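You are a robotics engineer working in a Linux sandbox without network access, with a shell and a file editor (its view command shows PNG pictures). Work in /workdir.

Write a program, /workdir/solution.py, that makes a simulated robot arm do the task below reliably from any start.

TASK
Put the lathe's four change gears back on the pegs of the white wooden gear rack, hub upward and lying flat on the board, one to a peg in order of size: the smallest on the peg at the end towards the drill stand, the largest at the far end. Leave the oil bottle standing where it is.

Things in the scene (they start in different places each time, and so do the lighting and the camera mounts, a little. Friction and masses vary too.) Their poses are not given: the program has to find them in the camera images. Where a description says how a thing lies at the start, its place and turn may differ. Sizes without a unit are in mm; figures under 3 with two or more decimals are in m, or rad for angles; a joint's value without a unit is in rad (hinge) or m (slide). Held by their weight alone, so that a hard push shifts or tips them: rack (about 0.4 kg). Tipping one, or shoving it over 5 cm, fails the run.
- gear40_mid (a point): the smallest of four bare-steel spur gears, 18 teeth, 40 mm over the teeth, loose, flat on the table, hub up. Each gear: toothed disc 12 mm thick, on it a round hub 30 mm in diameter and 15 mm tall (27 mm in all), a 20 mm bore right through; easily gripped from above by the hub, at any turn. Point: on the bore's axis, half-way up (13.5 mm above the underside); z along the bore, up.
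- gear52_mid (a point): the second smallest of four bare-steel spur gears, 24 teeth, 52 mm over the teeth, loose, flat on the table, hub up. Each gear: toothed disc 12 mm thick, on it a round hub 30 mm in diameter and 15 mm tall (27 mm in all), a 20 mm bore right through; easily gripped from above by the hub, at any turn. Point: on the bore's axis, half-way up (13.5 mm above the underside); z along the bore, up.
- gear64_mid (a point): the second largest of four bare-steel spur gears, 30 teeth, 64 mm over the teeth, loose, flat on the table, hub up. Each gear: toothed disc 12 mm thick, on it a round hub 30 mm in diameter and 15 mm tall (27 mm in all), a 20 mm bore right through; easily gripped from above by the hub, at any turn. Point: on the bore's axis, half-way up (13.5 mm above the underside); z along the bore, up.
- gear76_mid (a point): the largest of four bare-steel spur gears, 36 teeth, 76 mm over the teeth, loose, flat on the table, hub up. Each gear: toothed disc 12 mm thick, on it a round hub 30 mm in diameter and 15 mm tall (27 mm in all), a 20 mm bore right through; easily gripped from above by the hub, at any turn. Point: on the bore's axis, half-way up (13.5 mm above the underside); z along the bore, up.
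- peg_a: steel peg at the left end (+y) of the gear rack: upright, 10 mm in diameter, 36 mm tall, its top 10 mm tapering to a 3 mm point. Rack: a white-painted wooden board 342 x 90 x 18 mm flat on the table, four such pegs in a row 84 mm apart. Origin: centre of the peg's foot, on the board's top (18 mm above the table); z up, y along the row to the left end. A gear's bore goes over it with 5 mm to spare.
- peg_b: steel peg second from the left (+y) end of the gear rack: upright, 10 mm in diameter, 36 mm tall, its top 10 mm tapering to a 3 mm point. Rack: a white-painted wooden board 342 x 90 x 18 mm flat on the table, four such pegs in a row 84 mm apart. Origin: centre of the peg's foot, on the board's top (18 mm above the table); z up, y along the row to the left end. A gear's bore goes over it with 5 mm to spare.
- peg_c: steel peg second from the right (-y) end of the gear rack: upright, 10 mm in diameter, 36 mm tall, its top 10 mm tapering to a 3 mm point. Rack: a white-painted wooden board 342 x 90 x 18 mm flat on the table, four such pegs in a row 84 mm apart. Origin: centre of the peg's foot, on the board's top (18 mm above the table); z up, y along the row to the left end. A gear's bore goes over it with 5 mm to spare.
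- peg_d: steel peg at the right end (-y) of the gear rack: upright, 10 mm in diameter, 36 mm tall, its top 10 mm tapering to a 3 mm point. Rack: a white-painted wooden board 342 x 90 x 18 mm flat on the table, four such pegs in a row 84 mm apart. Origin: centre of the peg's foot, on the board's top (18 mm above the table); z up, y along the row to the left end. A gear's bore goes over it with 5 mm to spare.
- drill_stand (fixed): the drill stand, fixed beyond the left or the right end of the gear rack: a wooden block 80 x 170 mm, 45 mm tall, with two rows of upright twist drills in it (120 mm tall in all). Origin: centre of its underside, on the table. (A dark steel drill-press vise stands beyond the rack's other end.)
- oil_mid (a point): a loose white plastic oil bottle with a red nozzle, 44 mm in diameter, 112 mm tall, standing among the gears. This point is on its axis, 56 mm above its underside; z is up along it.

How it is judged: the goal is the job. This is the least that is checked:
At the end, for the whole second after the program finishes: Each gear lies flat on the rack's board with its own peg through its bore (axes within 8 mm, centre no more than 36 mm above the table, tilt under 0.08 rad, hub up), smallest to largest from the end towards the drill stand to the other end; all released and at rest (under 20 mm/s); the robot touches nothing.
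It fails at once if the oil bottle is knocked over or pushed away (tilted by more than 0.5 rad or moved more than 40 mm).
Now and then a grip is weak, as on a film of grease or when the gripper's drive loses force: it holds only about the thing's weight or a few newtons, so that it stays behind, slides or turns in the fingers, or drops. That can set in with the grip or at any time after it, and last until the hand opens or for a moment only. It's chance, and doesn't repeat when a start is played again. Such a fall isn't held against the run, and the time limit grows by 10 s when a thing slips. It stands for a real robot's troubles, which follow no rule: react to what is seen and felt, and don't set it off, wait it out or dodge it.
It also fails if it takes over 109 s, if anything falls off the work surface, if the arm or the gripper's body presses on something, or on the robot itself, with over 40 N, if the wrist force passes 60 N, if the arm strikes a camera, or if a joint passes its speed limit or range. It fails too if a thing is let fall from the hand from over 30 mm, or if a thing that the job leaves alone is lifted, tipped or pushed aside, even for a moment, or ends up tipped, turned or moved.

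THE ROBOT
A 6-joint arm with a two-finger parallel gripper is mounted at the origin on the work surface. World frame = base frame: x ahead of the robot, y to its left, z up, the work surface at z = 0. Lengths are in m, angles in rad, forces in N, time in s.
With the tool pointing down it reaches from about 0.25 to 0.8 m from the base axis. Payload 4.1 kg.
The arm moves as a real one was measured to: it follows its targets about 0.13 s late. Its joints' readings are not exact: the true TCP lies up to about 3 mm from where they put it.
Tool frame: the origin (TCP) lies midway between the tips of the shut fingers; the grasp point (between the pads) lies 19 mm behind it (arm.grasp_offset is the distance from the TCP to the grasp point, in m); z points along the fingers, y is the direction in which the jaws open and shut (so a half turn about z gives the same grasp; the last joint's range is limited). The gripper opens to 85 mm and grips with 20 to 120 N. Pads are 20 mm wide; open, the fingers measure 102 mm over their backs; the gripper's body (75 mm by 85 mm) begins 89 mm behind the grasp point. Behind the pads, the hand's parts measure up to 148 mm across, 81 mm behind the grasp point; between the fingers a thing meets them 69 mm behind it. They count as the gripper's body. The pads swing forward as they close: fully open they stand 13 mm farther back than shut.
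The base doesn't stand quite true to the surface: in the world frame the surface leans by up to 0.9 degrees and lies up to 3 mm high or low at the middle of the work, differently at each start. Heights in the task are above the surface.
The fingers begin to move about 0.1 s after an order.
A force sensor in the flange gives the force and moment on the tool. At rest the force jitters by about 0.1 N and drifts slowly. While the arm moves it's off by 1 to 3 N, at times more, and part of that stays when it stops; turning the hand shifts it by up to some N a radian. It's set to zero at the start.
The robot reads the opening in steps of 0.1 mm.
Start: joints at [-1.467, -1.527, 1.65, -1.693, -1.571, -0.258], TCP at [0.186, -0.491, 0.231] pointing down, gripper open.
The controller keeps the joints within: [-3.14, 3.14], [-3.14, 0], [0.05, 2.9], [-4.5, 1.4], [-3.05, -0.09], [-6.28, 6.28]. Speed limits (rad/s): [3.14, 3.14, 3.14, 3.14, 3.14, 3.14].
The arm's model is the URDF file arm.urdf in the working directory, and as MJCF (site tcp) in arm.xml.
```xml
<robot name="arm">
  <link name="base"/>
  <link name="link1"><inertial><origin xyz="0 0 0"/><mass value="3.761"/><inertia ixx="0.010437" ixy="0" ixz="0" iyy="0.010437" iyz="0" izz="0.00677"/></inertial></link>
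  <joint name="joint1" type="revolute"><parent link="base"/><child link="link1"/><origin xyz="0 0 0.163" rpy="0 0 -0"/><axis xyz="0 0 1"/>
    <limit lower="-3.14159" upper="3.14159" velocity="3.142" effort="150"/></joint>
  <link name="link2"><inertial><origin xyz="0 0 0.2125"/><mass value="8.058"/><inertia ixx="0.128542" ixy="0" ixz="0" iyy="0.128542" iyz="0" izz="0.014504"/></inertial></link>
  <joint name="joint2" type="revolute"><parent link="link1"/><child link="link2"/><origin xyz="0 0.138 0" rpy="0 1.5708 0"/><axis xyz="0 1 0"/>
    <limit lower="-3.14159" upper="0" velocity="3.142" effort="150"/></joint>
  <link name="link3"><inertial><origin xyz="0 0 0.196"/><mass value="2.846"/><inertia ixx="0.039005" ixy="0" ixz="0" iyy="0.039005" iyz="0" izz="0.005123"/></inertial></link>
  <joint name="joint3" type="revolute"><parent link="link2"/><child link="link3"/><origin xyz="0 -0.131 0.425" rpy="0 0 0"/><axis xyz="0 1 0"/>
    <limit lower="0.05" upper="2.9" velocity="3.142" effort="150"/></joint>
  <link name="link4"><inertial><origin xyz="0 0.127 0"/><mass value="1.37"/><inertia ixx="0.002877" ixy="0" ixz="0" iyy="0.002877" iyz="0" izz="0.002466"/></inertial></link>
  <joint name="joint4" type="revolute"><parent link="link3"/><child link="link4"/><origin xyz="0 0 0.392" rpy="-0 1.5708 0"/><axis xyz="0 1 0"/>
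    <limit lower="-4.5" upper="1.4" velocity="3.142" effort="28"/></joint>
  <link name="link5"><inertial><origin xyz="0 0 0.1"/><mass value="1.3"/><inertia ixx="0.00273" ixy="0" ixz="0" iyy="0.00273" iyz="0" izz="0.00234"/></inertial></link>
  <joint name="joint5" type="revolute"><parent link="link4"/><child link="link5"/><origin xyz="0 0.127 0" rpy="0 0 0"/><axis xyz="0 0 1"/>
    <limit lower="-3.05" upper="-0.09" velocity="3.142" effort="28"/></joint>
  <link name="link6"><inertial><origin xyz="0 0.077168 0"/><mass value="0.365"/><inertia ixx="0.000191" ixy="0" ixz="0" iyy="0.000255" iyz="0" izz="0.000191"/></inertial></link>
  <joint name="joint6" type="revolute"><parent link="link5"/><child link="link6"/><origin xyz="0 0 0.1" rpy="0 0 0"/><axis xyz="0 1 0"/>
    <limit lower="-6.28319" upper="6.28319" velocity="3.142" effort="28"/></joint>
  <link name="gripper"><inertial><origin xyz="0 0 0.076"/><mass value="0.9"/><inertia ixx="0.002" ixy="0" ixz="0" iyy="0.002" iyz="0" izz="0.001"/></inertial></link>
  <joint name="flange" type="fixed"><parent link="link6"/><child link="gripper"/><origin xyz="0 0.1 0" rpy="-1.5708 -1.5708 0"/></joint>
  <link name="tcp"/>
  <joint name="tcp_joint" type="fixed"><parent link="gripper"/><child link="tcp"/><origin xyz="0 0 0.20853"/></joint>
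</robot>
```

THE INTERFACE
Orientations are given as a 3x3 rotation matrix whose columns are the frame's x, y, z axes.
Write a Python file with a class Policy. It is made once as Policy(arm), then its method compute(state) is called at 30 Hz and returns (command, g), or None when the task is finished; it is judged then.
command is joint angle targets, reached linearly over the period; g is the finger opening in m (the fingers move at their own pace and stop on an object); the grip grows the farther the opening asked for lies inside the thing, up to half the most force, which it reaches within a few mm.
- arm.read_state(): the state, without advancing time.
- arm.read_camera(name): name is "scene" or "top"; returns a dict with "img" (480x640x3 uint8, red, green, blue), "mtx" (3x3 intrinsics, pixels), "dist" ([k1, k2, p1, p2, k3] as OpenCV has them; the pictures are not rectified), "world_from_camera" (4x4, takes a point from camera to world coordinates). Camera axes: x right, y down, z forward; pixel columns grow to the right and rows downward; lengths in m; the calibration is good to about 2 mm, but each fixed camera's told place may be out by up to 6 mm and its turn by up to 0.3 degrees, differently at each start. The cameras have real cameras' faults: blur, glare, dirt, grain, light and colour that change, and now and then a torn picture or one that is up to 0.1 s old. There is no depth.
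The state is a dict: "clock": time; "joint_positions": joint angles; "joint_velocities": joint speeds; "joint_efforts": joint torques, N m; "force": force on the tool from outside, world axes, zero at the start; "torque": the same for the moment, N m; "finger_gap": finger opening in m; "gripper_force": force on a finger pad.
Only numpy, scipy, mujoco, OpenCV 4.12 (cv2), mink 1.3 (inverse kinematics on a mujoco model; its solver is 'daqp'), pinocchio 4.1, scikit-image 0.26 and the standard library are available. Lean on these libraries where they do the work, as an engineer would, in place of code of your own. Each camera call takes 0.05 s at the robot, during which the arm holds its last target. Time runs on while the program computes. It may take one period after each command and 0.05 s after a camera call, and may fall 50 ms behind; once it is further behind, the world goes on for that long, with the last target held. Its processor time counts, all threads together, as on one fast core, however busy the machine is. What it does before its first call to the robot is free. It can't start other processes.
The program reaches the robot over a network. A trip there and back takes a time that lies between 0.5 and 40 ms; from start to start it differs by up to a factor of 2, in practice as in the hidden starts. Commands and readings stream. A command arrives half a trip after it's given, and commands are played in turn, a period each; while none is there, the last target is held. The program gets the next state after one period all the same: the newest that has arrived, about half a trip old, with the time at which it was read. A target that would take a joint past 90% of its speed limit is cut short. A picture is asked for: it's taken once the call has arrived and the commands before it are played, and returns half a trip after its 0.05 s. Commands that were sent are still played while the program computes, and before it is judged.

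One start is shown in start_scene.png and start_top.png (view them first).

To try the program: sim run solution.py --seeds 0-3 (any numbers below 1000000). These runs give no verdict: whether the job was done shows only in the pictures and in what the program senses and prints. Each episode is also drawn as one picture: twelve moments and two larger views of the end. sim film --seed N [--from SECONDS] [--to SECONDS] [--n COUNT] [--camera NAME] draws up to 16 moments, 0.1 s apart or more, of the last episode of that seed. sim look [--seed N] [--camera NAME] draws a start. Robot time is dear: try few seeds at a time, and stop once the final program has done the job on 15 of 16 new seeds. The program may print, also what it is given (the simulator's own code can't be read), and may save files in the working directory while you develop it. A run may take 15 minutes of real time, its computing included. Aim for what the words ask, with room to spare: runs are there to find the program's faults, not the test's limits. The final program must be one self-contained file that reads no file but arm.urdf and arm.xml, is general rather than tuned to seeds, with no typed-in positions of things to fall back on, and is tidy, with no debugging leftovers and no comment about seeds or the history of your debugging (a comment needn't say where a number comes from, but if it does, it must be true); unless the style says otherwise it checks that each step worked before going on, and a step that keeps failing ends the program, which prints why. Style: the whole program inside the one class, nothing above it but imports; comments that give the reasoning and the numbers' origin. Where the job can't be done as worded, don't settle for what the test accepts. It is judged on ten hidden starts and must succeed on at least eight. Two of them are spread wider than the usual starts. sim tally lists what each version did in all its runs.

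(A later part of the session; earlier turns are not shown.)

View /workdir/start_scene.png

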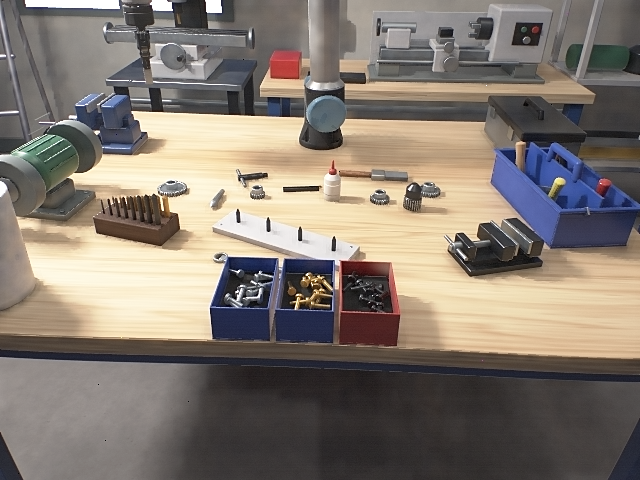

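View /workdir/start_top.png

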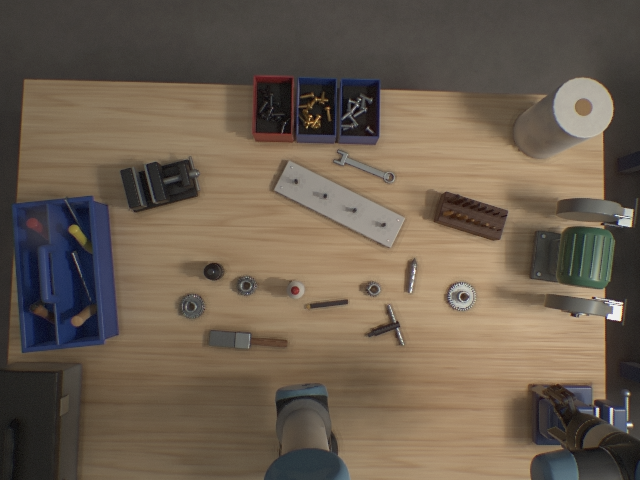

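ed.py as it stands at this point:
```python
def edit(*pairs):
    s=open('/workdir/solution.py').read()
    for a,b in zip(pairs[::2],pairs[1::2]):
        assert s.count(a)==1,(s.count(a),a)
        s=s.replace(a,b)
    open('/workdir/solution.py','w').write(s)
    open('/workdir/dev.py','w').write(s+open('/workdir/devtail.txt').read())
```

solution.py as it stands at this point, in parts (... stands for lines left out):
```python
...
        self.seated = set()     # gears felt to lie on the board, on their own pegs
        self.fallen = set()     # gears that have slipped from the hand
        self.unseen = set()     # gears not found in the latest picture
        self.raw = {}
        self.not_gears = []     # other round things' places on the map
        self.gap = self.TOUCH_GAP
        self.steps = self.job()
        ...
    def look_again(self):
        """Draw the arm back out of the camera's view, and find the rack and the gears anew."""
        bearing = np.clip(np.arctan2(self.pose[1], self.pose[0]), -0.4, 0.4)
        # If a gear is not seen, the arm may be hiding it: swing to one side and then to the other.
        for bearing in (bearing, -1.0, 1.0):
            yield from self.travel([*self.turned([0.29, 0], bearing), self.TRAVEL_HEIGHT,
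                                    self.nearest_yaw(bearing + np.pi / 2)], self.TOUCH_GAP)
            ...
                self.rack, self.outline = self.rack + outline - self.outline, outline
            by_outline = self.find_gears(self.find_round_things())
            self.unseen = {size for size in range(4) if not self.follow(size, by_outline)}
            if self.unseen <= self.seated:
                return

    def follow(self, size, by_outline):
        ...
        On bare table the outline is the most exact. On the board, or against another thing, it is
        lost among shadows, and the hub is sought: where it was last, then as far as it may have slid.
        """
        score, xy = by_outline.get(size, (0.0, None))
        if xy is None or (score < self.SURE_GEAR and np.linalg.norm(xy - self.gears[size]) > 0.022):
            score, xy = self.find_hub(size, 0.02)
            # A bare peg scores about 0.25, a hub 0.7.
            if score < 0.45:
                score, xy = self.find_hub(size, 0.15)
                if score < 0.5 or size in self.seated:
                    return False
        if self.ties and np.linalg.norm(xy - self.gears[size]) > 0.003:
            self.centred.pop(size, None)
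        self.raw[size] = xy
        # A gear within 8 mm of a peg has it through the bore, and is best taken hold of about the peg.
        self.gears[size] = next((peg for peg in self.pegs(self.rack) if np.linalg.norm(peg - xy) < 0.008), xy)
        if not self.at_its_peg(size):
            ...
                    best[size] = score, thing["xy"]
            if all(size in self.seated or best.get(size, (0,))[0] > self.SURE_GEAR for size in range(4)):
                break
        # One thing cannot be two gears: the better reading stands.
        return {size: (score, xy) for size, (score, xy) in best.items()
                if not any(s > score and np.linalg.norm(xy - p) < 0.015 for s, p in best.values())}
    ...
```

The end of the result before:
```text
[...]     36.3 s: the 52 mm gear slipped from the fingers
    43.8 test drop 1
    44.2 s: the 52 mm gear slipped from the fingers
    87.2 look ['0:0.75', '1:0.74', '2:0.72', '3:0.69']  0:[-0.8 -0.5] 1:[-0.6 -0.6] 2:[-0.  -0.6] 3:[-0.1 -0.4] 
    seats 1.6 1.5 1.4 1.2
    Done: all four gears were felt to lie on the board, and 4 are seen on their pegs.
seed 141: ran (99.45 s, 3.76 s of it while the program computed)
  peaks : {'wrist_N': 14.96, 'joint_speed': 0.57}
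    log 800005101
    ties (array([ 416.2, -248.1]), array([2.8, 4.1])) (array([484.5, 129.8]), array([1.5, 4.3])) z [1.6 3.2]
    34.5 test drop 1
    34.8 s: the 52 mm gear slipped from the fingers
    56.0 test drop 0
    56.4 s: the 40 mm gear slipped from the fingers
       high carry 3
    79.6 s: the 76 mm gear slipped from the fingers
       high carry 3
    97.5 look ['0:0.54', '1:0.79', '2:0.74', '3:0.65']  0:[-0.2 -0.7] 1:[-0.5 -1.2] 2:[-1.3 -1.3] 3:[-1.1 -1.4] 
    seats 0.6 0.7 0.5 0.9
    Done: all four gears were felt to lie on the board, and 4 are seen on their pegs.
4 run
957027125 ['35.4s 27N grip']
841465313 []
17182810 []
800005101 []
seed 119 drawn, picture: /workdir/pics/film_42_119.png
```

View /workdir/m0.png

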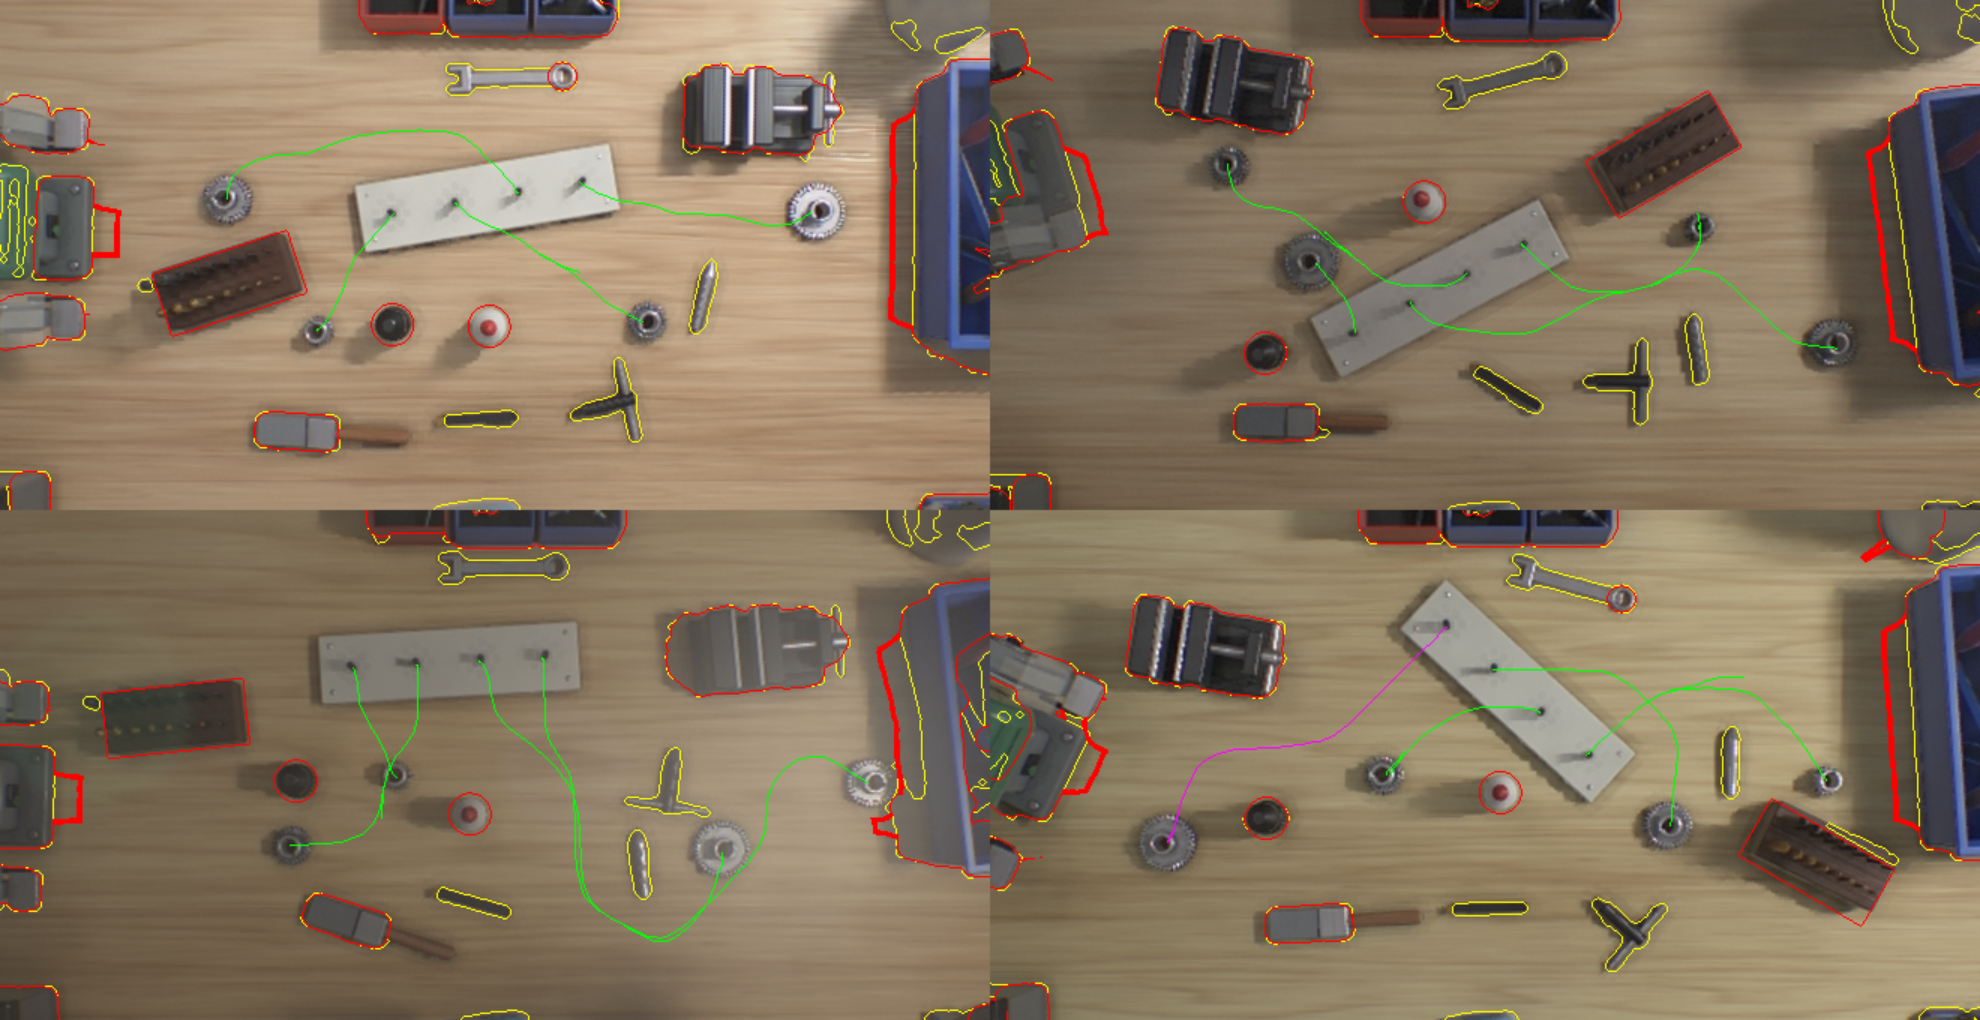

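```bash
cd /workdir; python - <<'E'
from ed import edit
s=open('solution.py').read()
def between(a,b): i=s.index(a); return s[i:s.index(b,i)]
edit("        self.raw = {}\n","","        self.raw[size] = xy\n","",
between("        self.scores =","        # One thing cannot"),"",
"            if self.unseen <= self.seated:\n","            if not self.unseen & moved:\n",
"        # If a gear is not seen, the arm may be hiding it: swing to one side and then to the other.\n",
"""        moved = self.fallen - self.seated if self.ties else set(self.centred)
        # If a gear that has moved is not seen, the arm may be hiding it: swing to one side, then the other.
""",
between("        score, xy = by_outline.get(size","        if self.ties and np.linalg"),
'''        score, xy = by_outline.get(size, (0.0, None))
        outlined = xy is not None and (score > self.SURE_GEAR or np.linalg.norm(xy - self.gears[size]) < 0.022)
        if not outlined or size in self.seated:
            # A bare peg scores about 0.3, a hub 0.7.
            score, hub = self.find_hub(size, 0.02)
            if score < 0.47 and size not in self.seated:
                score, hub = self.find_hub(size, 0.15)
            if score >= 0.47:
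                xy = hub
            elif not outlined:
                return False
''',
"if score < 0.47 and size not in self.seated:","if score < 0.47 and size in self.fallen - self.seated:")
E
cat solution.py | head -330; awk 'length>120' solution.py
```

```bash
cd /workdir; tail -n +331 solution.py
```

```text
import itertools

import cv2
import mink
import mujoco
import numpy as np
from scipy import ndimage, optimize
from skimage.feature import peak_local_max
from skimage.graph import route_through_array


class Policy:
    """Puts four change gears on the rack's pegs, the smallest towards the drill stand.

    The top camera finds everything, but it may be 10 mm or more out, a bore has only 5 mm to spare,
    and the table's height is as uncertain as a hub is tall. So the hand measures too. It touches
    each hub from above, which gives the table's plane. And it pinches two gears, one on either side
    of the rack, from two directions, which slides each to a place the arm knows; seeing them there
    ties the picture to the arm. Then each gear is carried low, round the tall things, and lowered by
    feel. A new picture after each one shows whether it is on its peg, or where it fell.

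    Places are "on the map" (the rectified top picture) or "for the arm" (the world frame as the
    joints give it). A gear's size is its rank, 0 to 3.
    """

    # From the task's description.
    GEAR_RADII = (0.020, 0.026, 0.032, 0.038)
    DISC, GEAR_HEIGHT, HUB = 0.012, 0.027, 0.030
    BOARD, BOARD_HEIGHT = (0.090, 0.342), 0.018
    PEG_PITCH, PEG_HEIGHT = 0.084, 0.036
    BOTTLE_RADIUS = 0.022
    PERIOD = 1 / 30
    # The stand's 80 x 170 mm block as the camera sees it: 45 mm nearer, and with one end face.
    STAND = (0.086, 0.188)
    # The map covers the bench in front of the arm, a little finer than the camera's 2.6 mm pixels.
    MAP_ORIGIN, MAP_SHAPE, CELL = np.array([0.16, -0.66]), (340, 660), 0.002

    GRIP_DEPTH = 0.012      # of the hub's 15 mm, so the fingertips stay 3 mm above the disc
    TRAVEL_HEIGHT = 0.155   # empty fingertips: the 120 mm drills, the table's lean and a margin
    CARRY_HEIGHT = 0.070    # a carried gear's underside: 16 mm above the pegs' points
    TOUCH_GAP = 0.020       # both fingertips stand on the hub's ring, and a peg fits between them
    WIDE_GAP = 0.064        # 17 mm either side of the hub, for the uncorrected camera
    NARROW_GAP = 0.044      # 7 mm either side, once the camera is corrected
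    GRIP_GAP = 0.020        # far enough inside the hub for full force, and to show when it is gone
    PINCH_GAP = 0.027       # a lighter squeeze, to centre a hub and to gauge it (it reads 29 to 31 mm)
    TOUCH_SPEED = 0.010     # the arm's 0.13 s of lag then makes about 20 N of a contact
    GUARDED_SPEED = 0.022   # where no contact is expected; one would still stay under the wrist's 60 N
    SURE_GEAR = 1.1         # outline score: a clearly seen gear has 1.3, other round things about 1 at most
    TRIES = 4               # per gear

    class Failure(Exception):
        """A step keeps failing: the program ends."""

    class Retry(Exception):
        """This try at a gear failed, with nothing left in the hand: look again."""

    def __init__(self, arm):
        self.arm = arm
        model = mujoco.MjModel.from_xml_path("arm.xml")
        self.commanded, self.measured = mink.Configuration(model), mink.Configuration(model)
        self.ik_task = mink.FrameTask("tcp", "site", position_cost=1.0, orientation_cost=0.5)
        self.ik_limits = [mink.ConfigurationLimit(model)]
        self.grid = self.MAP_ORIGIN + np.moveaxis(np.indices(self.MAP_SHAPE), 0, -1) * self.CELL
        # The arm reaches from 0.25 to 0.8 m; routes and resting places keep well inside that.
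        self.in_reach = self.disc_mask((0, 0), 0.82) & ~self.disc_mask((0, 0), 0.25)
        self.easy_reach = self.disc_mask((0, 0), 0.78) & ~self.disc_mask((0, 0), 0.33)
        self.touches = []       # (place for the arm, the table's height there)
        self.ties = []          # (place on the map, the same place for the arm)
        self.centred = {}       # size: the hand's place at a gear that has not moved since it was pinched
        self.seated = set()     # gears felt to lie on the board, on their own pegs
        self.fallen = set()     # gears that have slipped from the hand
        self.unseen = set()     # gears not found in the latest picture
        self.raw = {}
        self.not_gears = []     # other round things' places on the map
        self.gap = self.TOUCH_GAP
        self.steps = self.job()
        cv2.setNumThreads(1)

    def compute(self, state):
        """Run the job, a generator, on to its next period, and send the joints for its pose."""
        self.state = state
        try:
            next(self.steps)
        except StopIteration:
            return None
        except self.Failure as failure:
            print(f"Stopped: {failure}")
            return None
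        c, s = np.cos(self.pose[3]), np.sin(self.pose[3])
        down = mink.SO3.from_matrix(np.array([[-s, c, 0], [c, s, 0], [0, 0, -1]]))
        self.ik_task.set_target(mink.SE3.from_rotation_and_translation(down, self.pose[:3]))
        for _ in range(3):
            step = mink.solve_ik(self.commanded, [self.ik_task], 1.0, "daqp", damping=1e-8, limits=self.ik_limits)
            self.commanded.integrate_inplace(step, 1.0)
        return self.commanded.q, self.gap

    # ------------------------------------------------------------------ the job

    def job(self):
        self.commanded.update(np.array(self.state["joint_positions"]))
        start = self.commanded.get_transform_frame_to_world("tcp", "site").as_matrix()
        # The hand always points down, so its pose is x, y, z and the direction in which the jaws open.
        self.pose = np.append(start[:3, 3], np.arctan2(start[1, 1], start[0, 1]))
        # With the first joint at zero, this direction puts the last joint in the middle of its range.
        self.middle_yaw = self.pose[3] + self.commanded.q[5] - self.commanded.q[0]
        yield from self.survey()
        yield from self.tie_camera_to_arm()
        tries = [0] * 4
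        while todo := set(range(4)) - self.seated:
            if lost := todo & self.unseen & self.fallen:
                raise self.Failure(f"{self.name(min(lost))} fell and is not seen lying hub up; it may have tipped over")
            # Nearest the rack first: that frees a peg a gear has fallen on, and the way for the others.
            to_rack = self.distance_to(self.box_mask(self.rack, self.BOARD))
            size = min(todo, key=lambda k: self.sample(to_rack, self.gears[k])[0])
            if tries[size] == self.TRIES:
                raise self.Failure(f"{self.name(size)} is not on its peg after {self.TRIES} tries")
            tries[size] += 1
            try:
                yield from self.transfer(size)
            except self.Retry as reason:
                print(f"{self.state['clock']:.1f} s: {self.name(size)} {reason}")
            yield from self.look_again()
        print(f"Done: all four gears were felt to lie on the board, and {4 - len(self.unseen)} are seen on their pegs.")

    def name(self, size):
        return f"the {2000 * self.GEAR_RADII[size]:.0f} mm gear"

    def peg_for(self, size):
        return self.pegs(self.rack)[3 - size if self.stand_on_left else size]

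    def at_its_peg(self, size):
        return np.allclose(self.gears[size], self.peg_for(size))

    def survey(self):
        """Find the rack, the stand, the bottle, the gears and whatever else is in the way."""
        for _ in range(3):
            yield
            self.photograph(7)
            self.outline, share = self.find_outline()
            self.rack = self.fit_pegs(self.outline)
            stand, things = self.find_stand(), self.find_round_things()
            bottle = max((t for t in things if t["roundness"] > 0.65), key=lambda t: t["bottle"], default=None)
            self.not_gears = [bottle["xy"]] if bottle else []
            self.gears = {size: xy for size, (_, xy) in self.find_gears(things).items()}
            found = {"the rack": share > 0.7, "the drill stand": stand is not None, "the oil bottle": bool(bottle)}
            found.update({self.name(size): size in self.gears for size in range(4)})
            if all(found.values()):
                break
        else:
            raise self.Failure("cannot find " + ", ".join(what for what in found if not found[what]))
        self.stand_on_left = self.turned(stand[:2] - self.rack[:2], -self.rack[2])[1] > 0
        others = [t for t in things if all(np.linalg.norm(t["xy"] - xy) > 0.04 for xy in self.gears.values())]
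        self.not_gears = [t["xy"] for t in others]
        # Behind a smear on the lens, the bottle and the chuck are known only by their round outlines.
        self.map_obstacles(stand, [bottle["xy"]] + [t["xy"] for t in others
                                                    if t["roundness"] > 0.78 and t["radius"] > 0.019])

    def look_again(self):
        """Draw the arm back out of the camera's view, and find the rack and the gears anew."""
        bearing = np.clip(np.arctan2(self.pose[1], self.pose[0]), -0.4, 0.4)
        # If a gear is not seen, the arm may be hiding it: swing to one side and then to the other.
        for bearing in (bearing, -1.0, 1.0):
            yield from self.travel([*self.turned([0.29, 0], bearing), self.TRAVEL_HEIGHT,
                                    self.nearest_yaw(bearing + np.pi / 2)], self.TOUCH_GAP)
            self.photograph(3)
            outline, share = self.fit_outline(self.outline)
            # Shifts under 1.5 mm are the picture's noise.
            if share > 0.6 and np.abs(self.pegs(outline) - self.pegs(self.outline)).max() > 0.0015:
                self.rack, self.outline = self.rack + outline - self.outline, outline
            by_outline = self.find_gears(self.find_round_things())
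            self.unseen = {size for size in range(4) if not self.follow(size, by_outline)}
            if self.unseen <= self.seated:
                return

    def follow(self, size, by_outline):
        """Bring a gear's place up to date from the latest map. Returns whether it is seen.

        On bare table the outline is the most exact. On the board, or against another thing, it is
        lost among shadows, and the hub is sought: where it was last, then as far as it may have slid.
        """
        score, xy = by_outline.get(size, (0.0, None))
        if xy is None or (score < self.SURE_GEAR and np.linalg.norm(xy - self.gears[size]) > 0.022):
            score, xy = self.find_hub(size, 0.02)
            # A bare peg scores about 0.25, a hub 0.7.
            if score < 0.45:
                score, xy = self.find_hub(size, 0.15)
                if score < 0.5 or size in self.seated:
                    return False
        if self.ties and np.linalg.norm(xy - self.gears[size]) > 0.003:
            self.centred.pop(size, None)
        self.raw[size] = xy
        # A gear within 8 mm of a peg has it through the bore, and is best taken hold of about the peg.
        self.gears[size] = next((peg for peg in self.pegs(self.rack) if np.linalg.norm(peg - xy) < 0.008), xy)
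        if not self.at_its_peg(size):
            self.seated.discard(size)
        return True

    def tie_camera_to_arm(self):
        """Centre two gears under the hand and see where the camera puts them."""
        room = {size: self.choose_yaw(size, self.gears[size], self.WIDE_GAP, sweep=True)[1] for size in range(4)}

        def merit(pair):
            # Half-way between the two, errors in the camera's scale and turn cancel: the rack should be there.
            middle = np.mean([self.gears[size] for size in pair], axis=0)
            return sum(min(room[size], 0.015) for size in pair) - 0.03 * np.linalg.norm(middle - self.rack[:2])

        best = max(itertools.combinations(range(4), 2), key=merit)
        for pair in (best, set(range(4)) - set(best)):
            for size in sorted(pair, key=lambda k: np.linalg.norm(self.gears[k] - self.pose[:2])):
                try:
                    yaw, _ = self.choose_yaw(size, self.gears[size], self.WIDE_GAP, sweep=True)
                    yield from self.straddle(size, yaw, self.WIDE_GAP)
                    yield from self.pinch_and_turn(self.WIDE_GAP)
                    yield from self.grip(self.PINCH_GAP)
                    self.centred[size] = np.append(self.tcp()[:2], self.pose[2])
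                    yield from self.set_fingers(self.NARROW_GAP)
                except self.Retry as reason:
                    print(f"{self.state['clock']:.1f} s: {self.name(size)} {reason}")
            yield from self.look_again()
            # The stated errors of camera, arm and table add up to about 20 mm at the very worst.
            self.ties = [(self.gears[size], place[:2]) for size, place in self.centred.items()
                         if size not in self.unseen and np.linalg.norm(self.gears[size] - place[:2]) < 0.022]
            if self.ties:
                return
        raise self.Failure("no gear could be centred and seen again, so the camera cannot be corrected")

    def transfer(self, size):
        """One try at getting a gear on to its peg."""
        flat = yield from self.pick_up(size)
        # A gear that slipped on to its own peg has now been felt to lie flat there, and can stay.
        seated = flat and self.at_its_peg(size)
        try:
            if flat and not seated:
                yield from self.carry(size, self.peg_for(size))
                seated = yield from self.lower_over_peg()
            # One that lay askew, or will not go on, may be askew in the hand: it is put down flat first.
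            if not seated:
                yield from self.carry(size, self.free_spot(size))
                yield from self.set_down()
        except self.Retry:
            self.gears[size] = self.tcp()[:2]
            self.fallen.add(size)
            raise
        yield from self.set_fingers(self.NARROW_GAP)
        if seated:
            self.seated.add(size)

    def pick_up(self, size):
        """Grip a gear by its hub. Returns whether it lay flat."""
        yaw, _ = self.choose_yaw(size, self.gears[size], self.NARROW_GAP, sweep=False)
        flat = True
        if size in self.centred:
            place = self.centred.pop(size)
            yield from self.travel([*place[:2], place[2] + self.GRIP_DEPTH + 0.003, yaw], self.NARROW_GAP)
            if (yield from self.feel_down(place[2], self.GUARDED_SPEED)):
                raise self.Retry("is not where it was left")
        else:
            # One grip centres the hub only along the jaws, so where there is room it is pinched first.
            first_yaw, room = self.choose_yaw(size, self.gears[size], self.NARROW_GAP, sweep=True)
            flat = yield from self.straddle(size, first_yaw if room > 0.008 else yaw, self.NARROW_GAP)
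            if room > 0.008:
                yield from self.pinch_and_turn(self.NARROW_GAP)
        yield from self.grip(self.GRIP_GAP)
        return flat

    def straddle(self, size, yaw, gap):
        """Touch the top of a hub, then lower the open fingers beside it. Returns whether it lies flat."""
        xy = self.for_arm(self.gears[size])
        table, doubt = self.table_height(xy)
        top = table + self.GEAR_HEIGHT
        # A fallen gear that overlaps something, or does not show its hub plainly, may stand higher.
        raised = 0.0
        if size in self.fallen and (
                self.sample(self.distance_to_others(size), self.gears[size])[0] < self.GEAR_RADII[size] + 0.002
                or self.find_hub(size, 0.012)[0] < 0.55):
            raised = self.PEG_HEIGHT
        yield from self.travel([*xy, top + doubt + raised + 0.002, yaw], self.TOUCH_GAP)
        if not (yield from self.feel_down(top - doubt - 0.004, self.TOUCH_SPEED)):
            raise self.Retry("was not felt where it was seen")
        felt = self.contact_height
        on_table = felt < top + doubt
        if on_table and not raised:
            self.touches.append((xy, felt - self.GEAR_HEIGHT))
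        yield from self.move_to_height(felt + 0.003)
        yield from self.set_fingers(gap)
        if (yield from self.feel_down(felt - self.GRIP_DEPTH, self.GUARDED_SPEED)):
            if self.contact_height > felt - 0.007:
                raise self.Retry("leaves no room for the fingers beside its hub")
            yield from self.move_to_height(self.contact_height + 0.002)
            return False
        return on_table or abs(felt - top - self.BOARD_HEIGHT) < 0.003

    def pinch_and_turn(self, gap):
        """Slide the hub to the middle of the jaws, let go and turn the hand a quarter turn.

        The jaws stop just short of squeezing: a hub caught by the pads' edges would squirt out.
        """
        yield from self.set_fingers(self.HUB + 0.0005)
        yield from self.set_fingers(gap)
        yield from self.move([self.pose + [0, 0, 0, np.pi / 2]])

    def held_width(self):
        """The width of what is between the pads. The fingers give: a hub reads 25 mm at 60 N."""
        return self.state["finger_gap"] + self.state["gripper_force"] * 0.005 / 60

    def grip(self, gap):
        """Close the fingers and make sure that it is a hub they hold."""
        yield from self.set_fingers(gap)
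        width = self.held_width()
        if abs(width - self.HUB) > 0.004 or width < gap + 0.0005:
            yield from self.set_fingers(max(width + 0.01, self.NARROW_GAP))
            raise self.Retry(f"was not gripped by its hub: the fingers stopped at {1000 * width:.0f} mm")

    def check_held(self):
        if self.held_width() < self.HUB - 0.007:
            raise self.Retry("slipped from the fingers")

    def hand_height(self, xy, underside):
        """The hand's height at which a held gear's underside is so far above the table."""
        return self.table_height(xy)[0] + underside + self.GEAR_HEIGHT - self.GRIP_DEPTH

    def carry(self, size, goal):
        """Lift the held gear and bring it over a place on the map."""
        route, yaws, heights = self.plan_carry(size, goal)
        route = [self.pose[:2]] + [self.for_arm(xy) for xy in route[1:]]
        path = [[*xy, self.hand_height(xy, height), yaw] for xy, yaw, height in zip(route, yaws, heights)]
        yield from self.move(path[:1], 0.2, self.check_held)
        yield from self.move(path[1:], 0.25, self.check_held)
        if heights[-1] > self.CARRY_HEIGHT:
            yield from self.move_to_height(self.hand_height(route[-1], self.CARRY_HEIGHT), self.check_held)
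Traceback (most recent call last):
  File "<stdin>", line 5, in <module>
  File "<stdin>", line 3, in between
ValueError: substring not found
```

```text
        self.gears[size] = goal

    def lower_over_peg(self):
        """Lower the held gear to the board. Returns whether it got there; if not it is held up again.

        The peg's point finds the bore from 8 mm off. If the gear lands on the point all the same,
        places 6 mm to each side are tried.
        """
        hover = self.pose.copy()
        board = self.hand_height(hover[:2], self.BOARD_HEIGHT)
        doubt = self.table_height(hover[:2])[1]
        for shift in [np.zeros(2), *0.006 * self.circle(4)]:
            if shift.any():
                yield from self.move([hover + [*shift, 0, 0]], 0.1, self.check_held)
            touched = yield from self.lower_to(board)
            # A gear that has slid down in the fingers meets the board early, by the grip's depth at most.
            if touched and self.contact_height < board + doubt + self.GRIP_DEPTH:
                return True
            yield from self.move_to_height(hover[2], self.check_held)
        return False

    def set_down(self):
        """Lower the held gear on to the table."""
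        table = self.hand_height(self.pose[:2], 0.0)
        yield from self.move_to_height(table + 0.03, self.check_held)
        yield from self.lower_to(table)

    def lower_to(self, height):
        """Lower the held gear until it lands, which is expected at this height. Returns whether it did."""
        doubt = self.table_height(self.pose[:2])[1]
        yield from self.wait(0.2)
        return ((yield from self.feel_down(height + doubt + 0.001, self.GUARDED_SPEED, self.check_held))
                or (yield from self.feel_down(height - doubt - 0.005, self.TOUCH_SPEED, self.check_held)))

    # ------------------------------------------------------------------ what the hand has measured

    @staticmethod
    def estimate(rows, values, spread, noise):
        """Least squares for unknowns known to be zero give or take `spread`: their mean and covariance."""
        rows = np.reshape(rows, (-1, len(spread)))
        covariance = np.linalg.inv(rows.T @ rows / noise ** 2 + np.diag(1 / np.square(spread)))
        return covariance @ rows.T @ np.ravel(values) / noise ** 2, covariance

    def table_height(self, xy):
        """The table's height for the arm, and how far that may be out (2.5 standard deviations).

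        Before any touch the task's figures apply: 3 mm of height, 3 mm for the arm, 0.9 degrees of lean.
        """
        def row(place):
            return np.append(1.0, place - self.rack[:2])

        plane, covariance = self.estimate([row(place) for place, _ in self.touches],
                                          [height for _, height in self.touches], (0.003, 0.009, 0.009), 0.0007)
        return row(xy) @ plane, 2.5 * np.sqrt(row(xy) @ covariance @ row(xy) + 0.0007 ** 2)

    def for_arm(self, xy):
        """A place on the map as the arm must aim for it.

        The sight line is followed to the table as felt. What remains is a shift, a scale and a turn,
        whose sizes follow from the camera's 6 mm and 0.3 degrees at 1.2 m.
        """
        def on_table(place):
            return place - (place - self.eye[:2]) * self.table_height(place)[0] / self.eye[2]

        def rows(place):
            x, y = place - self.eye[:2]
            return np.array([[1, 0, x, -y], [0, 1, y, x]])

        error, _ = self.estimate([rows(seen) for seen, _ in self.ties],
                                 [felt - on_table(seen) for seen, felt in self.ties],
                                 (0.006, 0.006, 0.004, 0.004), 0.0007)
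        return on_table(xy) + rows(xy) @ error

    # ------------------------------------------------------------------ keeping clear of things

    def nearest_yaw(self, yaw):
        """Of the yaws half a turn apart, the nearest that keeps the last joint well inside its range."""
        options = yaw + np.pi * np.arange(-4, 5)
        options = options[np.abs(options - self.middle_yaw) < 2.6]
        return options[np.abs(options - self.pose[3]).argmin()]

    def room_for(self, distances, xy, yaw, half_length, half_width):
        """The least distance from a rectangle, lying along the jaws, to the things in a distance map."""
        points = np.mgrid[-1:1:15j, -1:1:5j].reshape(2, -1).T * (half_length, half_width)
        return self.sample(distances, xy + self.turned(points, yaw)).min()

    def room_for_hand(self, xy, yaw):
        """The knuckles are up to 148 mm across and about twice as thick as the 20 mm pads."""
        return self.room_for(self.to_tall, xy, yaw, 0.07, 0.02)

    def choose_yaw(self, size, xy, gap, sweep):
        """The jaws' direction with the most room at a gear, and that room; with `sweep`, for a quarter turn from it."""
        others = self.distance_to_others(size)
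        if self.on_board(xy):
            # Up there it is not the board that is in the fingers' way but its pegs.
            others = self.distance_to(np.any([self.disc_mask(peg, 0.006) for peg in self.pegs(self.rack)
                                              if not np.allclose(peg, xy)], axis=0))
        yaws = np.radians(np.arange(0, 180, 10))
        # Each finger is (102 - 85) / 2 mm thick.
        room = np.array([min(self.room_for_hand(xy, yaw), self.room_for(others, xy, yaw, gap / 2 + 0.009, 0.011))
                         for yaw in yaws])
        if sweep:
            room = np.min([np.roll(room, -k) for k in range(10)], axis=0)
        yaws = np.array([self.nearest_yaw(yaw) for yaw in yaws])
        # More than 30 mm of room is no better; then the least turning decides.
        best = np.argmax(np.minimum(room, 0.03) - 0.001 * np.abs(yaws - self.pose[3]))
        return yaws[best], room[best]

    def free_spot(self, size):
        """The nearest place on the map, in easy reach, where a gear can lie and the hand can turn."""
        room = np.minimum(self.to_tall - 0.085, self.distance_to_others(size) - 0.055)
        cost = np.linalg.norm(self.grid - self.gears[size], axis=2) + 20 * np.maximum(-room, 0)
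        cost[~self.easy_reach] = np.inf
        return self.grid[np.unravel_index(cost.argmin(), cost.shape)]

    def plan_carry(self, size, goal):
        """A route on the map for a held gear, with the jaws' direction and the gear's height along it.

        A gear that slips should have a short fall on to bare table: on an edge it may tip over. So the
        route keeps low and away from things, and rises only where there is no room between tall ones.
        """
        radius, start = self.GEAR_RADII[size], self.gears[size]
        cost = (1 + 60 * np.clip(1 - self.to_tall / 0.1, 0, 1) ** 2 + 100 * ~self.easy_reach
                + 6 * np.clip((radius + 0.03 - self.distance_to_others(size)) / 0.03, 0, 1))
        ends = [tuple(np.round(self.cells(xy) / 4).astype(int)) for xy in (start, goal)]
        steps, _ = route_through_array(cost[::4, ::4], *ends)
        route = np.vstack([[start] * 8, self.MAP_ORIGIN + np.array(steps) * 4 * self.CELL, [goal] * 8])
        route = ndimage.gaussian_filter1d(route, 2.5, axis=0, mode="nearest", radius=7)
        way = np.append(0, np.cumsum(np.linalg.norm(np.diff(route, axis=0), axis=1) + 1e-9))

        # The hand turns evenly on the way, by the angle that leaves most room, above all at the goal.
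        options = []
        for turn in np.radians(np.arange(-90, 91, 15)):
            yaws = self.pose[3] + turn * way / way[-1]
            if abs(yaws[-1] - self.middle_yaw) < 4.3:
                room = np.minimum([self.room_for_hand(xy, yaw) for xy, yaw in zip(route, yaws)], 0.025)
                options.append((2 * room[-1] + room.min() + room.mean() - 0.001 * abs(turn), yaws, room))
        _, yaws, room = max(options, key=lambda option: option[0])
        room = np.minimum(room, self.sample(self.to_tall, route) - radius)
        # Leaving a tight start needs no extra height as long as the room keeps growing.
        tight = way[room < np.minimum(np.maximum.accumulate(room) - 0.002, 0.008)]
        from_tight = np.abs(way[:, None] - tight).min(axis=1, initial=1.0)
        return route, yaws, np.interp(from_tight, (0.025, 0.075), (self.TRAVEL_HEIGHT - 0.015, self.CARRY_HEIGHT))

    # ------------------------------------------------------------------ moving

    def tcp(self):
        self.measured.update(np.array(self.state["joint_positions"]))
        return self.measured.get_transform_frame_to_world("tcp", "site").translation()

    def wait(self, seconds):
        for _ in range(round(seconds / self.PERIOD)):
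            yield

    def move(self, poses, speed=0.5, check=None):
        """Move through poses in straight lines, smoothed over 0.3 s to ease starts, corners and stops."""
        corners = np.vstack([self.pose, poses])
        path = np.vstack([np.linspace(a, b, 10, endpoint=False) for a, b in zip(corners, corners[1:])] + [corners[-1]])
        step, swing = np.diff(path, axis=0), np.diff(np.arctan2(path[:, 1], path[:, 0]))
        # The base turns at about 1.2 rad/s at most and the wrist at about 1.8, of the 3.14 allowed.
        times = np.append(0, np.cumsum(np.max([np.linalg.norm(step[:, :3], axis=1) / speed, np.abs(swing) / 1.2,
                                               np.abs(step[:, 3] - swing) / 1.8], axis=0) + 1e-9))
        ticks = np.arange(-3, times[-1] / self.PERIOD + 5) * self.PERIOD
        timed = np.column_stack([np.interp(ticks, times, column) for column in path.T])
        window = np.hanning(11)[1:-1]
        for self.pose in ndimage.convolve1d(timed, window / window.sum(), axis=0, mode="nearest"):
            yield
            if check:
                check()

    def move_to_height(self, height, check=None):
        yield from self.move([[*self.pose[:2], height, self.pose[3]]], 0.2, check)

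    def travel(self, pose, gap):
        """Bring the empty hand to a pose: straight up, across above everything, and straight down."""
        if self.pose[2] < self.TRAVEL_HEIGHT - 0.001:
            yield from self.move([[*self.pose[:2], self.TRAVEL_HEIGHT, self.pose[3]]], 0.35)
        self.gap = gap
        yield from self.move([[*pose[:2], self.pose[2], pose[3]]])
        if pose[2] < self.TRAVEL_HEIGHT:
            yield from self.move([pose], 0.3)
        # The arm runs 0.13 s behind its targets.
        yield from self.wait(0.2)

    def feel_down(self, height, speed, check=None):
        """Sink towards a height until something pushes back. Returns whether it did."""
        forces = [self.state["force"][2]] * 3
        # Five more periods at the end let the arm catch up with its target.
        for _ in range(int(max(self.pose[2] - height, 0) / (speed * self.PERIOD)) + 5):
            self.pose[2] = max(self.pose[2] - speed * self.PERIOD, height)
            yield
            if check:
                check()
            # The sensor's zero wanders by up to 3 N in motion, so the last half second is the reference.
            if self.state["force"][2] - np.median(forces[-15:]) > 4.0:
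                self.contact_height = self.tcp()[2]
                self.pose[2] = self.contact_height + 0.0005
                return True
            forces.append(self.state["force"][2])
        return False

    def set_fingers(self, gap):
        """Ask for an opening and wait until the fingers have started (0.1 s) and come to rest."""
        self.gap = gap
        widths = []
        for _ in range(60):
            yield
            widths.append(self.state["finger_gap"])
            if len(widths) > 8 and np.ptp(widths[-3:]) < 0.0003:
                return

    # ------------------------------------------------------------------ pictures

    def cells(self, xy):
        """Map indices (fractional) of points on the table."""
        return (np.asarray(xy) - self.MAP_ORIGIN) / self.CELL

    def sample(self, layer, xy):
        """A map layer's values at points on the table."""
        index = np.moveaxis(self.cells(np.atleast_2d(xy)), -1, 0)
        return ndimage.map_coordinates(layer, index, order=1, mode="nearest", output=float)

    @staticmethod
    def turned(xy, angle):
        c, s = np.cos(angle), np.sin(angle)
        return np.asarray(xy) @ np.array([[c, s], [-s, c]])

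    @staticmethod
    def circle(count):
        angles = np.arange(count) * 2 * np.pi / count
        return np.stack([np.cos(angles), np.sin(angles)], axis=1)

    def disc_mask(self, xy, radius):
        return np.hypot(self.grid[..., 0] - xy[0], self.grid[..., 1] - xy[1]) < radius

    def box_mask(self, pose, size, margin=0.0):
        local = np.abs(self.turned(self.grid - pose[:2], -pose[2]))
        return (local[..., 0] < size[0] / 2 + margin) & (local[..., 1] < size[1] / 2 + margin)

    def parallax(self, xy, height):
        """Where a point this high above the table appears on the map."""
        scale = (self.eye[2] - self.DISC / 2) / (self.eye[2] - height)
        return self.eye[:2] + (np.asarray(xy) - self.eye[:2]) * scale

    def photograph(self, count):
        """Map the table from several top pictures; their median drops grain and a torn frame."""
        shots = [self.arm.read_camera("top") for _ in range(count)]
        images = np.array([shot["img"] for shot in shots], np.float32)
        levels = images.mean(axis=(1, 2), keepdims=True)
        self.make_map(shots[-1], np.median(images * (levels.mean(axis=0) / levels), axis=0))

    def make_map(self, camera, image):
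        """Rectify a top picture onto the plane half-way up a gear's disc, as colour layers.

        Ratios of colours hardly change in shadow. Steel and white paint are bluer than the yellow
        wood under any of the lights, so `blue` outlines things without their shadows.
        """
        self.eye = camera["world_from_camera"][:3, 3]
        world_from_cell = np.array([[0, self.CELL, self.MAP_ORIGIN[0]],
                                    [self.CELL, 0, self.MAP_ORIGIN[1]],
                                    [0, 0, self.DISC / 2], [0, 0, 1]])
        ray_from_cell = np.linalg.inv(camera["world_from_camera"])[:3] @ world_from_cell
        lookup = cv2.initUndistortRectifyMap(
            np.asarray(camera["mtx"]), np.asarray(camera["dist"]), np.linalg.inv(ray_from_cell),
            np.eye(3), self.MAP_SHAPE[::-1], cv2.CV_32FC1)
        flat = np.clip(cv2.remap(image, *lookup, cv2.INTER_CUBIC, borderMode=cv2.BORDER_REPLICATE), 0, 255)
        # The 20 grey levels added keep the grain in dark places from swamping the ratios.
        self.sharp = np.log(flat.mean(axis=2) + 20)
        red, green, blue = cv2.split(np.log(cv2.GaussianBlur(flat, (0, 0), 0.8) + 20))
        self.light = blue
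        self.blue = blue - 0.75 * green - 0.25 * red
        self.red = red - green

    def above_wood(self, layer, percentile):
        """A layer less the bare wood's value, taken as a percentile over 0.25 m around."""
        coarse = cv2.resize(layer, None, fx=0.2, fy=0.2, interpolation=cv2.INTER_AREA)
        wood = ndimage.percentile_filter(coarse, percentile, size=25)
        return layer - cv2.resize(wood, self.MAP_SHAPE[::-1])

    @staticmethod
    def directions(slope, faint):
        """Edges as unit vectors, so that a thing behind glare or a smear on the lens counts in full."""
        return slope / np.sqrt((slope ** 2).sum(axis=0) + faint ** 2)

    def match_box(self, layer, size):
        """Per cell of a half-size map: how well a raised rectangle's edges fit there, and at which turn."""
        small = cv2.resize(layer.astype(np.float32), None, fx=0.5, fy=0.5, interpolation=cv2.INTER_AREA)
        edges = self.directions(np.array(np.gradient(small)), 0.05)
        reach = int(np.hypot(*size) / (4 * self.CELL)) + 3
        offsets = np.moveaxis(np.mgrid[-reach:reach + 1, -reach:reach + 1], 0, -1) * 2 * self.CELL
        turns = np.radians(np.arange(-90, 90, 4))
        votes = []
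        for turn in turns:
            inside = (np.abs(self.turned(offsets, -turn)) < np.divide(size, 2)).all(axis=2)
            kernels = np.array(np.gradient(ndimage.gaussian_filter(inside.astype(float), 0.7)))
            kernels /= np.hypot(*kernels).sum()
            votes.append(sum(cv2.filter2D(e, -1, k, borderType=cv2.BORDER_CONSTANT) for e, k in zip(edges, kernels)))
        return np.max(votes, axis=0), turns[np.argmax(votes, axis=0)]

    def find_boxes(self, layer, size, count):
        """The best places for a rectangle, as (score, pose); a pose is (x, y, turn)."""
        votes, turns = self.match_box(layer, size)
        return [(votes[i, j], np.append(self.grid[2 * i, 2 * j] + self.CELL / 2, turns[i, j]))
                for i, j in peak_local_max(votes, min_distance=12, num_peaks=count)]

    def pegs(self, rack):
        """The four pegs' places, from the rack's right end to its left."""
        return rack[:2] + self.turned([[0, (k - 1.5) * self.PEG_PITCH] for k in range(4)], rack[2])

    def on_board(self, xy):
        return bool(np.all(np.abs(self.turned(xy - self.rack[:2], -self.rack[2])) < np.divide(self.BOARD, 2)))

    def fit_outline(self, guess):
        """Slide the board's outline onto its edges. Also returns the share of the outline that is seen."""
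        half = np.divide(self.BOARD, 2)
        points, normals = [], []
        for side in (-1, 1):
            points += [half * (side, t) for t in np.linspace(-0.95, 0.95, 60)]
            points += [half * (t, side) for t in np.linspace(-0.85, 0.85, 25)]
            normals += [(side, 0)] * 60 + [(0, side)] * 25

        def steps(pose, width):
            edge = self.parallax(pose[:2] + pose[3] * self.turned(points, pose[2]), self.BOARD_HEIGHT)
            out = width * self.turned(normals, pose[2])
            return self.sample(self.light, edge - out) - self.sample(self.light, edge + out)

        # The scale is free too, since the camera's height over the table is only known to 1 %.
        pose = np.append(guess, 1.0)
        for width in (0.006, 0.002):
            simplex = pose + np.vstack([np.zeros(4), width * np.diag([1, 1, 1 / half[1], 1 / half[1]])])
            pose = optimize.minimize(lambda p: -np.tanh(steps(p, width) / 0.4).mean(), pose, method="Nelder-Mead",
                                     options={"initial_simplex": simplex, "xatol": 5e-5}).x
        return pose[:3], np.mean(steps(pose, 0.003) > 0.03)

    def find_outline(self):
        """The board is the one big thing that is both bluer and brighter than the wood."""
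        white = np.minimum(self.above_wood(self.blue, 30), self.above_wood(self.light, 50))
        return self.fit_outline(self.find_boxes(np.clip(white, 0, 0.3), self.BOARD, 1)[0][1])

    def fit_pegs(self, outline):
        """The rack's pose from its bare pegs. A lit side of the board can shift the outline by 2 mm."""
        window = np.moveaxis(np.mgrid[-22:23, -22:23], 0, -1).reshape(-1, 2) * 0.0005
        shifts = []
        for peg in self.parallax(self.pegs(outline), self.BOARD_HEIGHT + 0.4 * self.PEG_HEIGHT):
            grey = np.exp(self.sample(self.sharp, peg + window))
            # Only the darkest third of the dot counts, which leaves out the peg's shadow.
            weight = np.maximum((2 * grey.min() + np.percentile(grey, 70)) / 3 - grey, 1e-9)
            shifts.append(weight @ window / weight.sum())
        return outline + np.append(np.median(shifts, axis=0), 0)

    def find_stand(self):
        """The drill stand's pose: a dark rectangle of its size, redder than the table (the vise is greyer)."""
        def score(box):
            fit, pose = box
            around = self.box_mask(pose, self.STAND, 0.035) & ~self.box_mask(pose, self.STAND, 0.01)
            redder = np.median(self.red[self.box_mask(pose, self.STAND, -0.008)]) - np.median(self.red[around])
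            return fit + np.clip(redder, -0.1, 0.1)

        best = max(self.find_boxes(-self.sharp, self.STAND, 5), key=score)
        return best[1] if score(best) > 0.4 else None

    def match_circle(self, edges, radius):
        """Per cell, how well the edges on a circle round it point inwards (1) or outwards (-1)."""
        offsets = np.mgrid[-22:23, -22:23] * self.CELL
        distance = np.hypot(*offsets) + 1e-9
        ring = np.exp(-0.5 * ((distance - radius) / 0.0012) ** 2)
        return sum(cv2.filter2D(e, -1, k) for e, k in zip(edges, -offsets / distance * ring / ring.sum()))

    def find_hub(self, size, reach):
        """The best hub near a gear's last place, as (score, place): a bright ring round a dark bore."""
        edges = self.directions(np.array(np.gradient(self.sharp)), 0.03)
        votes = (self.match_circle(edges, self.HUB / 2) - self.match_circle(edges, 0.009)) / 2
        allowed = self.disc_mask(self.gears[size], reach) & self.in_reach
        for xy in self.not_gears + [xy for other, xy in self.gears.items() if other != size]:
            allowed &= ~self.disc_mask(xy, 0.012)
        votes = np.where(allowed, votes, 0)
        peak = self.grid[np.unravel_index(votes.argmax(), votes.shape)]
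        weight = np.maximum(votes - votes.max() + 0.15, 0) * self.disc_mask(peak, 0.007)
        seen = self.MAP_ORIGIN + self.CELL * np.array(ndimage.center_of_mass(weight))
        height = self.GEAR_HEIGHT + self.BOARD_HEIGHT * self.on_board(seen)
        return votes.max(), 2 * seen - self.parallax(seen, height)

    def find_round_things(self, brightness=0.0):
        """Everything with a round outline of a gear's size: gears, but also the bottle, a chuck, a ring spanner."""
        slope = np.array(np.gradient(self.blue + brightness * self.light))
        edges = self.directions(slope, 0.01)
        votes = np.array([self.match_circle(edges, radius - 0.001) for radius in self.GEAR_RADII])
        votes[:, self.box_mask(self.rack, self.BOARD) | ~self.in_reach] = 0
        peaks = peak_local_max(votes.max(axis=0), min_distance=10, threshold_abs=0.55, num_peaks=16)
        return [self.describe(self.grid[i, j], self.GEAR_RADII[votes[:, i, j].argmax()], votes[:, i, j].max(), slope)
                for i, j in peaks]

    def describe(self, xy, radius, roundness, slope):
        """Fit a circle to a round thing's outline and measure what tells a gear from the rest."""
        rays = self.circle(96)
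        radii = radius + np.arange(-0.006, 0.0045, 0.0005)
        points = xy + radii[:, None, None] * rays
        fall = -sum(self.sample(slope[k], points) * rays[:, k] for k in range(2))
        weight = np.maximum(fall, 1e-6) ** 2
        # The weakest 30 degrees of the outline: a spanner's ring is open towards its handle.
        strength = ndimage.uniform_filter1d(fall.mean(axis=0), 8, mode="wrap")
        closed = np.clip(strength.min() / max(np.median(strength), 1e-6), 0, 0.4)
        outline = xy + (radii @ weight / weight.sum(axis=0))[:, None] * rays
        fit = optimize.least_squares(lambda c: np.linalg.norm(outline - c[:2], axis=1) - c[2],
                                     [*xy, radius], loss="soft_l1", f_scale=0.001).x
        xy, radius = fit[:2], fit[2]
        # Teeth glitter: the brightness changes 10 or more times round the rim.
        spectrum = np.abs(np.fft.rfft(self.sample(self.sharp, xy + (radius - 0.002) * rays))) / len(rays)
        teeth = np.linalg.norm(spectrum[10:])

        def ring_less_middle(layer, height, ring):
            top = self.parallax(xy, height)
            return self.sample(layer, top + ring * rays).mean() - self.sample(layer, top + 0.006 * rays).mean()

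        # A gear has a dark bore in a bright hub; the bottle has a red cap and a smooth rim. The cap
        # is about 40 mm above the middle of the body, whose outline was fitted.
        bore = ring_less_middle(self.sharp, self.GEAR_HEIGHT, 0.012)
        cap = -ring_less_middle(self.red, 0.045, 0.016)
        return {"xy": xy, "radius": radius, "roundness": roundness, "bottle": cap / (teeth + 0.002),
                "gear": roundness + np.clip(bore, -0.2, 0.15) + 5 * min(teeth, 0.02) + closed / 4}

    def find_gears(self, things):
        """For each size the most gear-like of the round things: {size: (score, place on the map)}.

        If hue alone leaves a doubt, outlines are also sought as brighter (a glinting gear), then as
        darker than the table.
        """
        best = {}
        for brightness in (0.0, 0.3, -0.3):
            for thing in self.find_round_things(brightness) if brightness else things:
                if any(np.linalg.norm(thing["xy"] - xy) < 0.008 for xy in self.not_gears):
                    continue
                # The outline runs about 1 mm inside the tips of the teeth; the sizes are 6 mm apart.
                misfits = np.abs(thing["radius"] + 0.001 - np.array(self.GEAR_RADII))
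                size = int(misfits.argmin())
                score = thing["gear"] - 100 * max(misfits[size] - 0.001, 0) - abs(brightness) / 3
                if score > best.get(size, (0.75,))[0]:
                    best[size] = score, thing["xy"]
            if all(size in self.seated or best.get(size, (0,))[0] > self.SURE_GEAR for size in range(4)):
                break
        # One thing cannot be two gears: the better reading stands.
        return {size: (score, xy) for size, (score, xy) in best.items()
                if not any(s > score and np.linalg.norm(xy - p) < 0.015 for s, p in best.values())}

    def map_obstacles(self, stand, upright):
        """Distance maps to the tall things and to all things, other than the rack and the gears.

        One picture gives no heights, so whatever is over 34 mm wide counts as tall (chuck, vise,
        boxes); narrower things are hand tools lying flat.
        """
        things = self.above_wood(cv2.GaussianBlur(self.blue, (0, 0), 1), 30) > 0.075
        things |= self.above_wood(self.red, 50) > 0.2
        things &= ~self.box_mask(self.rack, self.BOARD, 0.006) & ~self.box_mask(stand, self.STAND, 0.006)
        for size, xy in self.gears.items():
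            things &= ~self.disc_mask(xy, self.GEAR_RADII[size] + 0.006)

        def wider_than(cells):
            shape = cv2.getStructuringElement(cv2.MORPH_ELLIPSE, (cells, cells))
            return cv2.morphologyEx(things.astype(np.uint8), cv2.MORPH_OPEN, shape) > 0

        things = ndimage.binary_fill_holes(wider_than(3))
        tall = wider_than(17)
        # Machines at the map's sides may overhang, like a grinder's tool rest, and a part that is
        # off the table lies nearer the camera's foot than it seems. So their outlines are drawn
        # inwards for every height up to that of the hand's knuckles.
        labels, _ = ndimage.label(tall)
        machines = self.grid[tall & np.isin(labels, [labels[:, :30], labels[:, -30:]])]
        overhang = np.zeros_like(tall)
        for height in np.arange(0.02, 0.15, 0.02):
            nearer = machines - (machines - self.eye[:2]) * height / self.eye[2]
            overhang[tuple(np.round(self.cells(nearer)).astype(int).T)] = True
        tall |= self.box_mask(stand, self.STAND)
        for xy in upright:
            tall |= self.disc_mask(xy, self.BOTTLE_RADIUS + 0.005)
        self.to_clutter = self.distance_to(tall | things)
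        # An overhang is only a possibility: where nothing is free, it weighs less than what is seen.
        to_overhang = self.distance_to(overhang)
        self.to_tall = np.minimum(self.distance_to(tall), np.maximum(to_overhang, 0.15 * to_overhang + 0.007))

    def distance_to(self, mask):
        """Distance from each cell to a mask, negative inside it."""
        outside, inside = (cv2.distanceTransform(m.astype(np.uint8), cv2.DIST_L2, 5) for m in (~mask, mask))
        return (outside - inside) * self.CELL

    def distance_to_others(self, size):
        """Distance map to everything except this gear."""
        mask = self.box_mask(self.rack, self.BOARD)
        for other, xy in self.gears.items():
            if other != size:
                mask |= self.disc_mask(xy, self.GEAR_RADII[other])
        return np.minimum(self.distance_to(mask), self.to_clutter)
```

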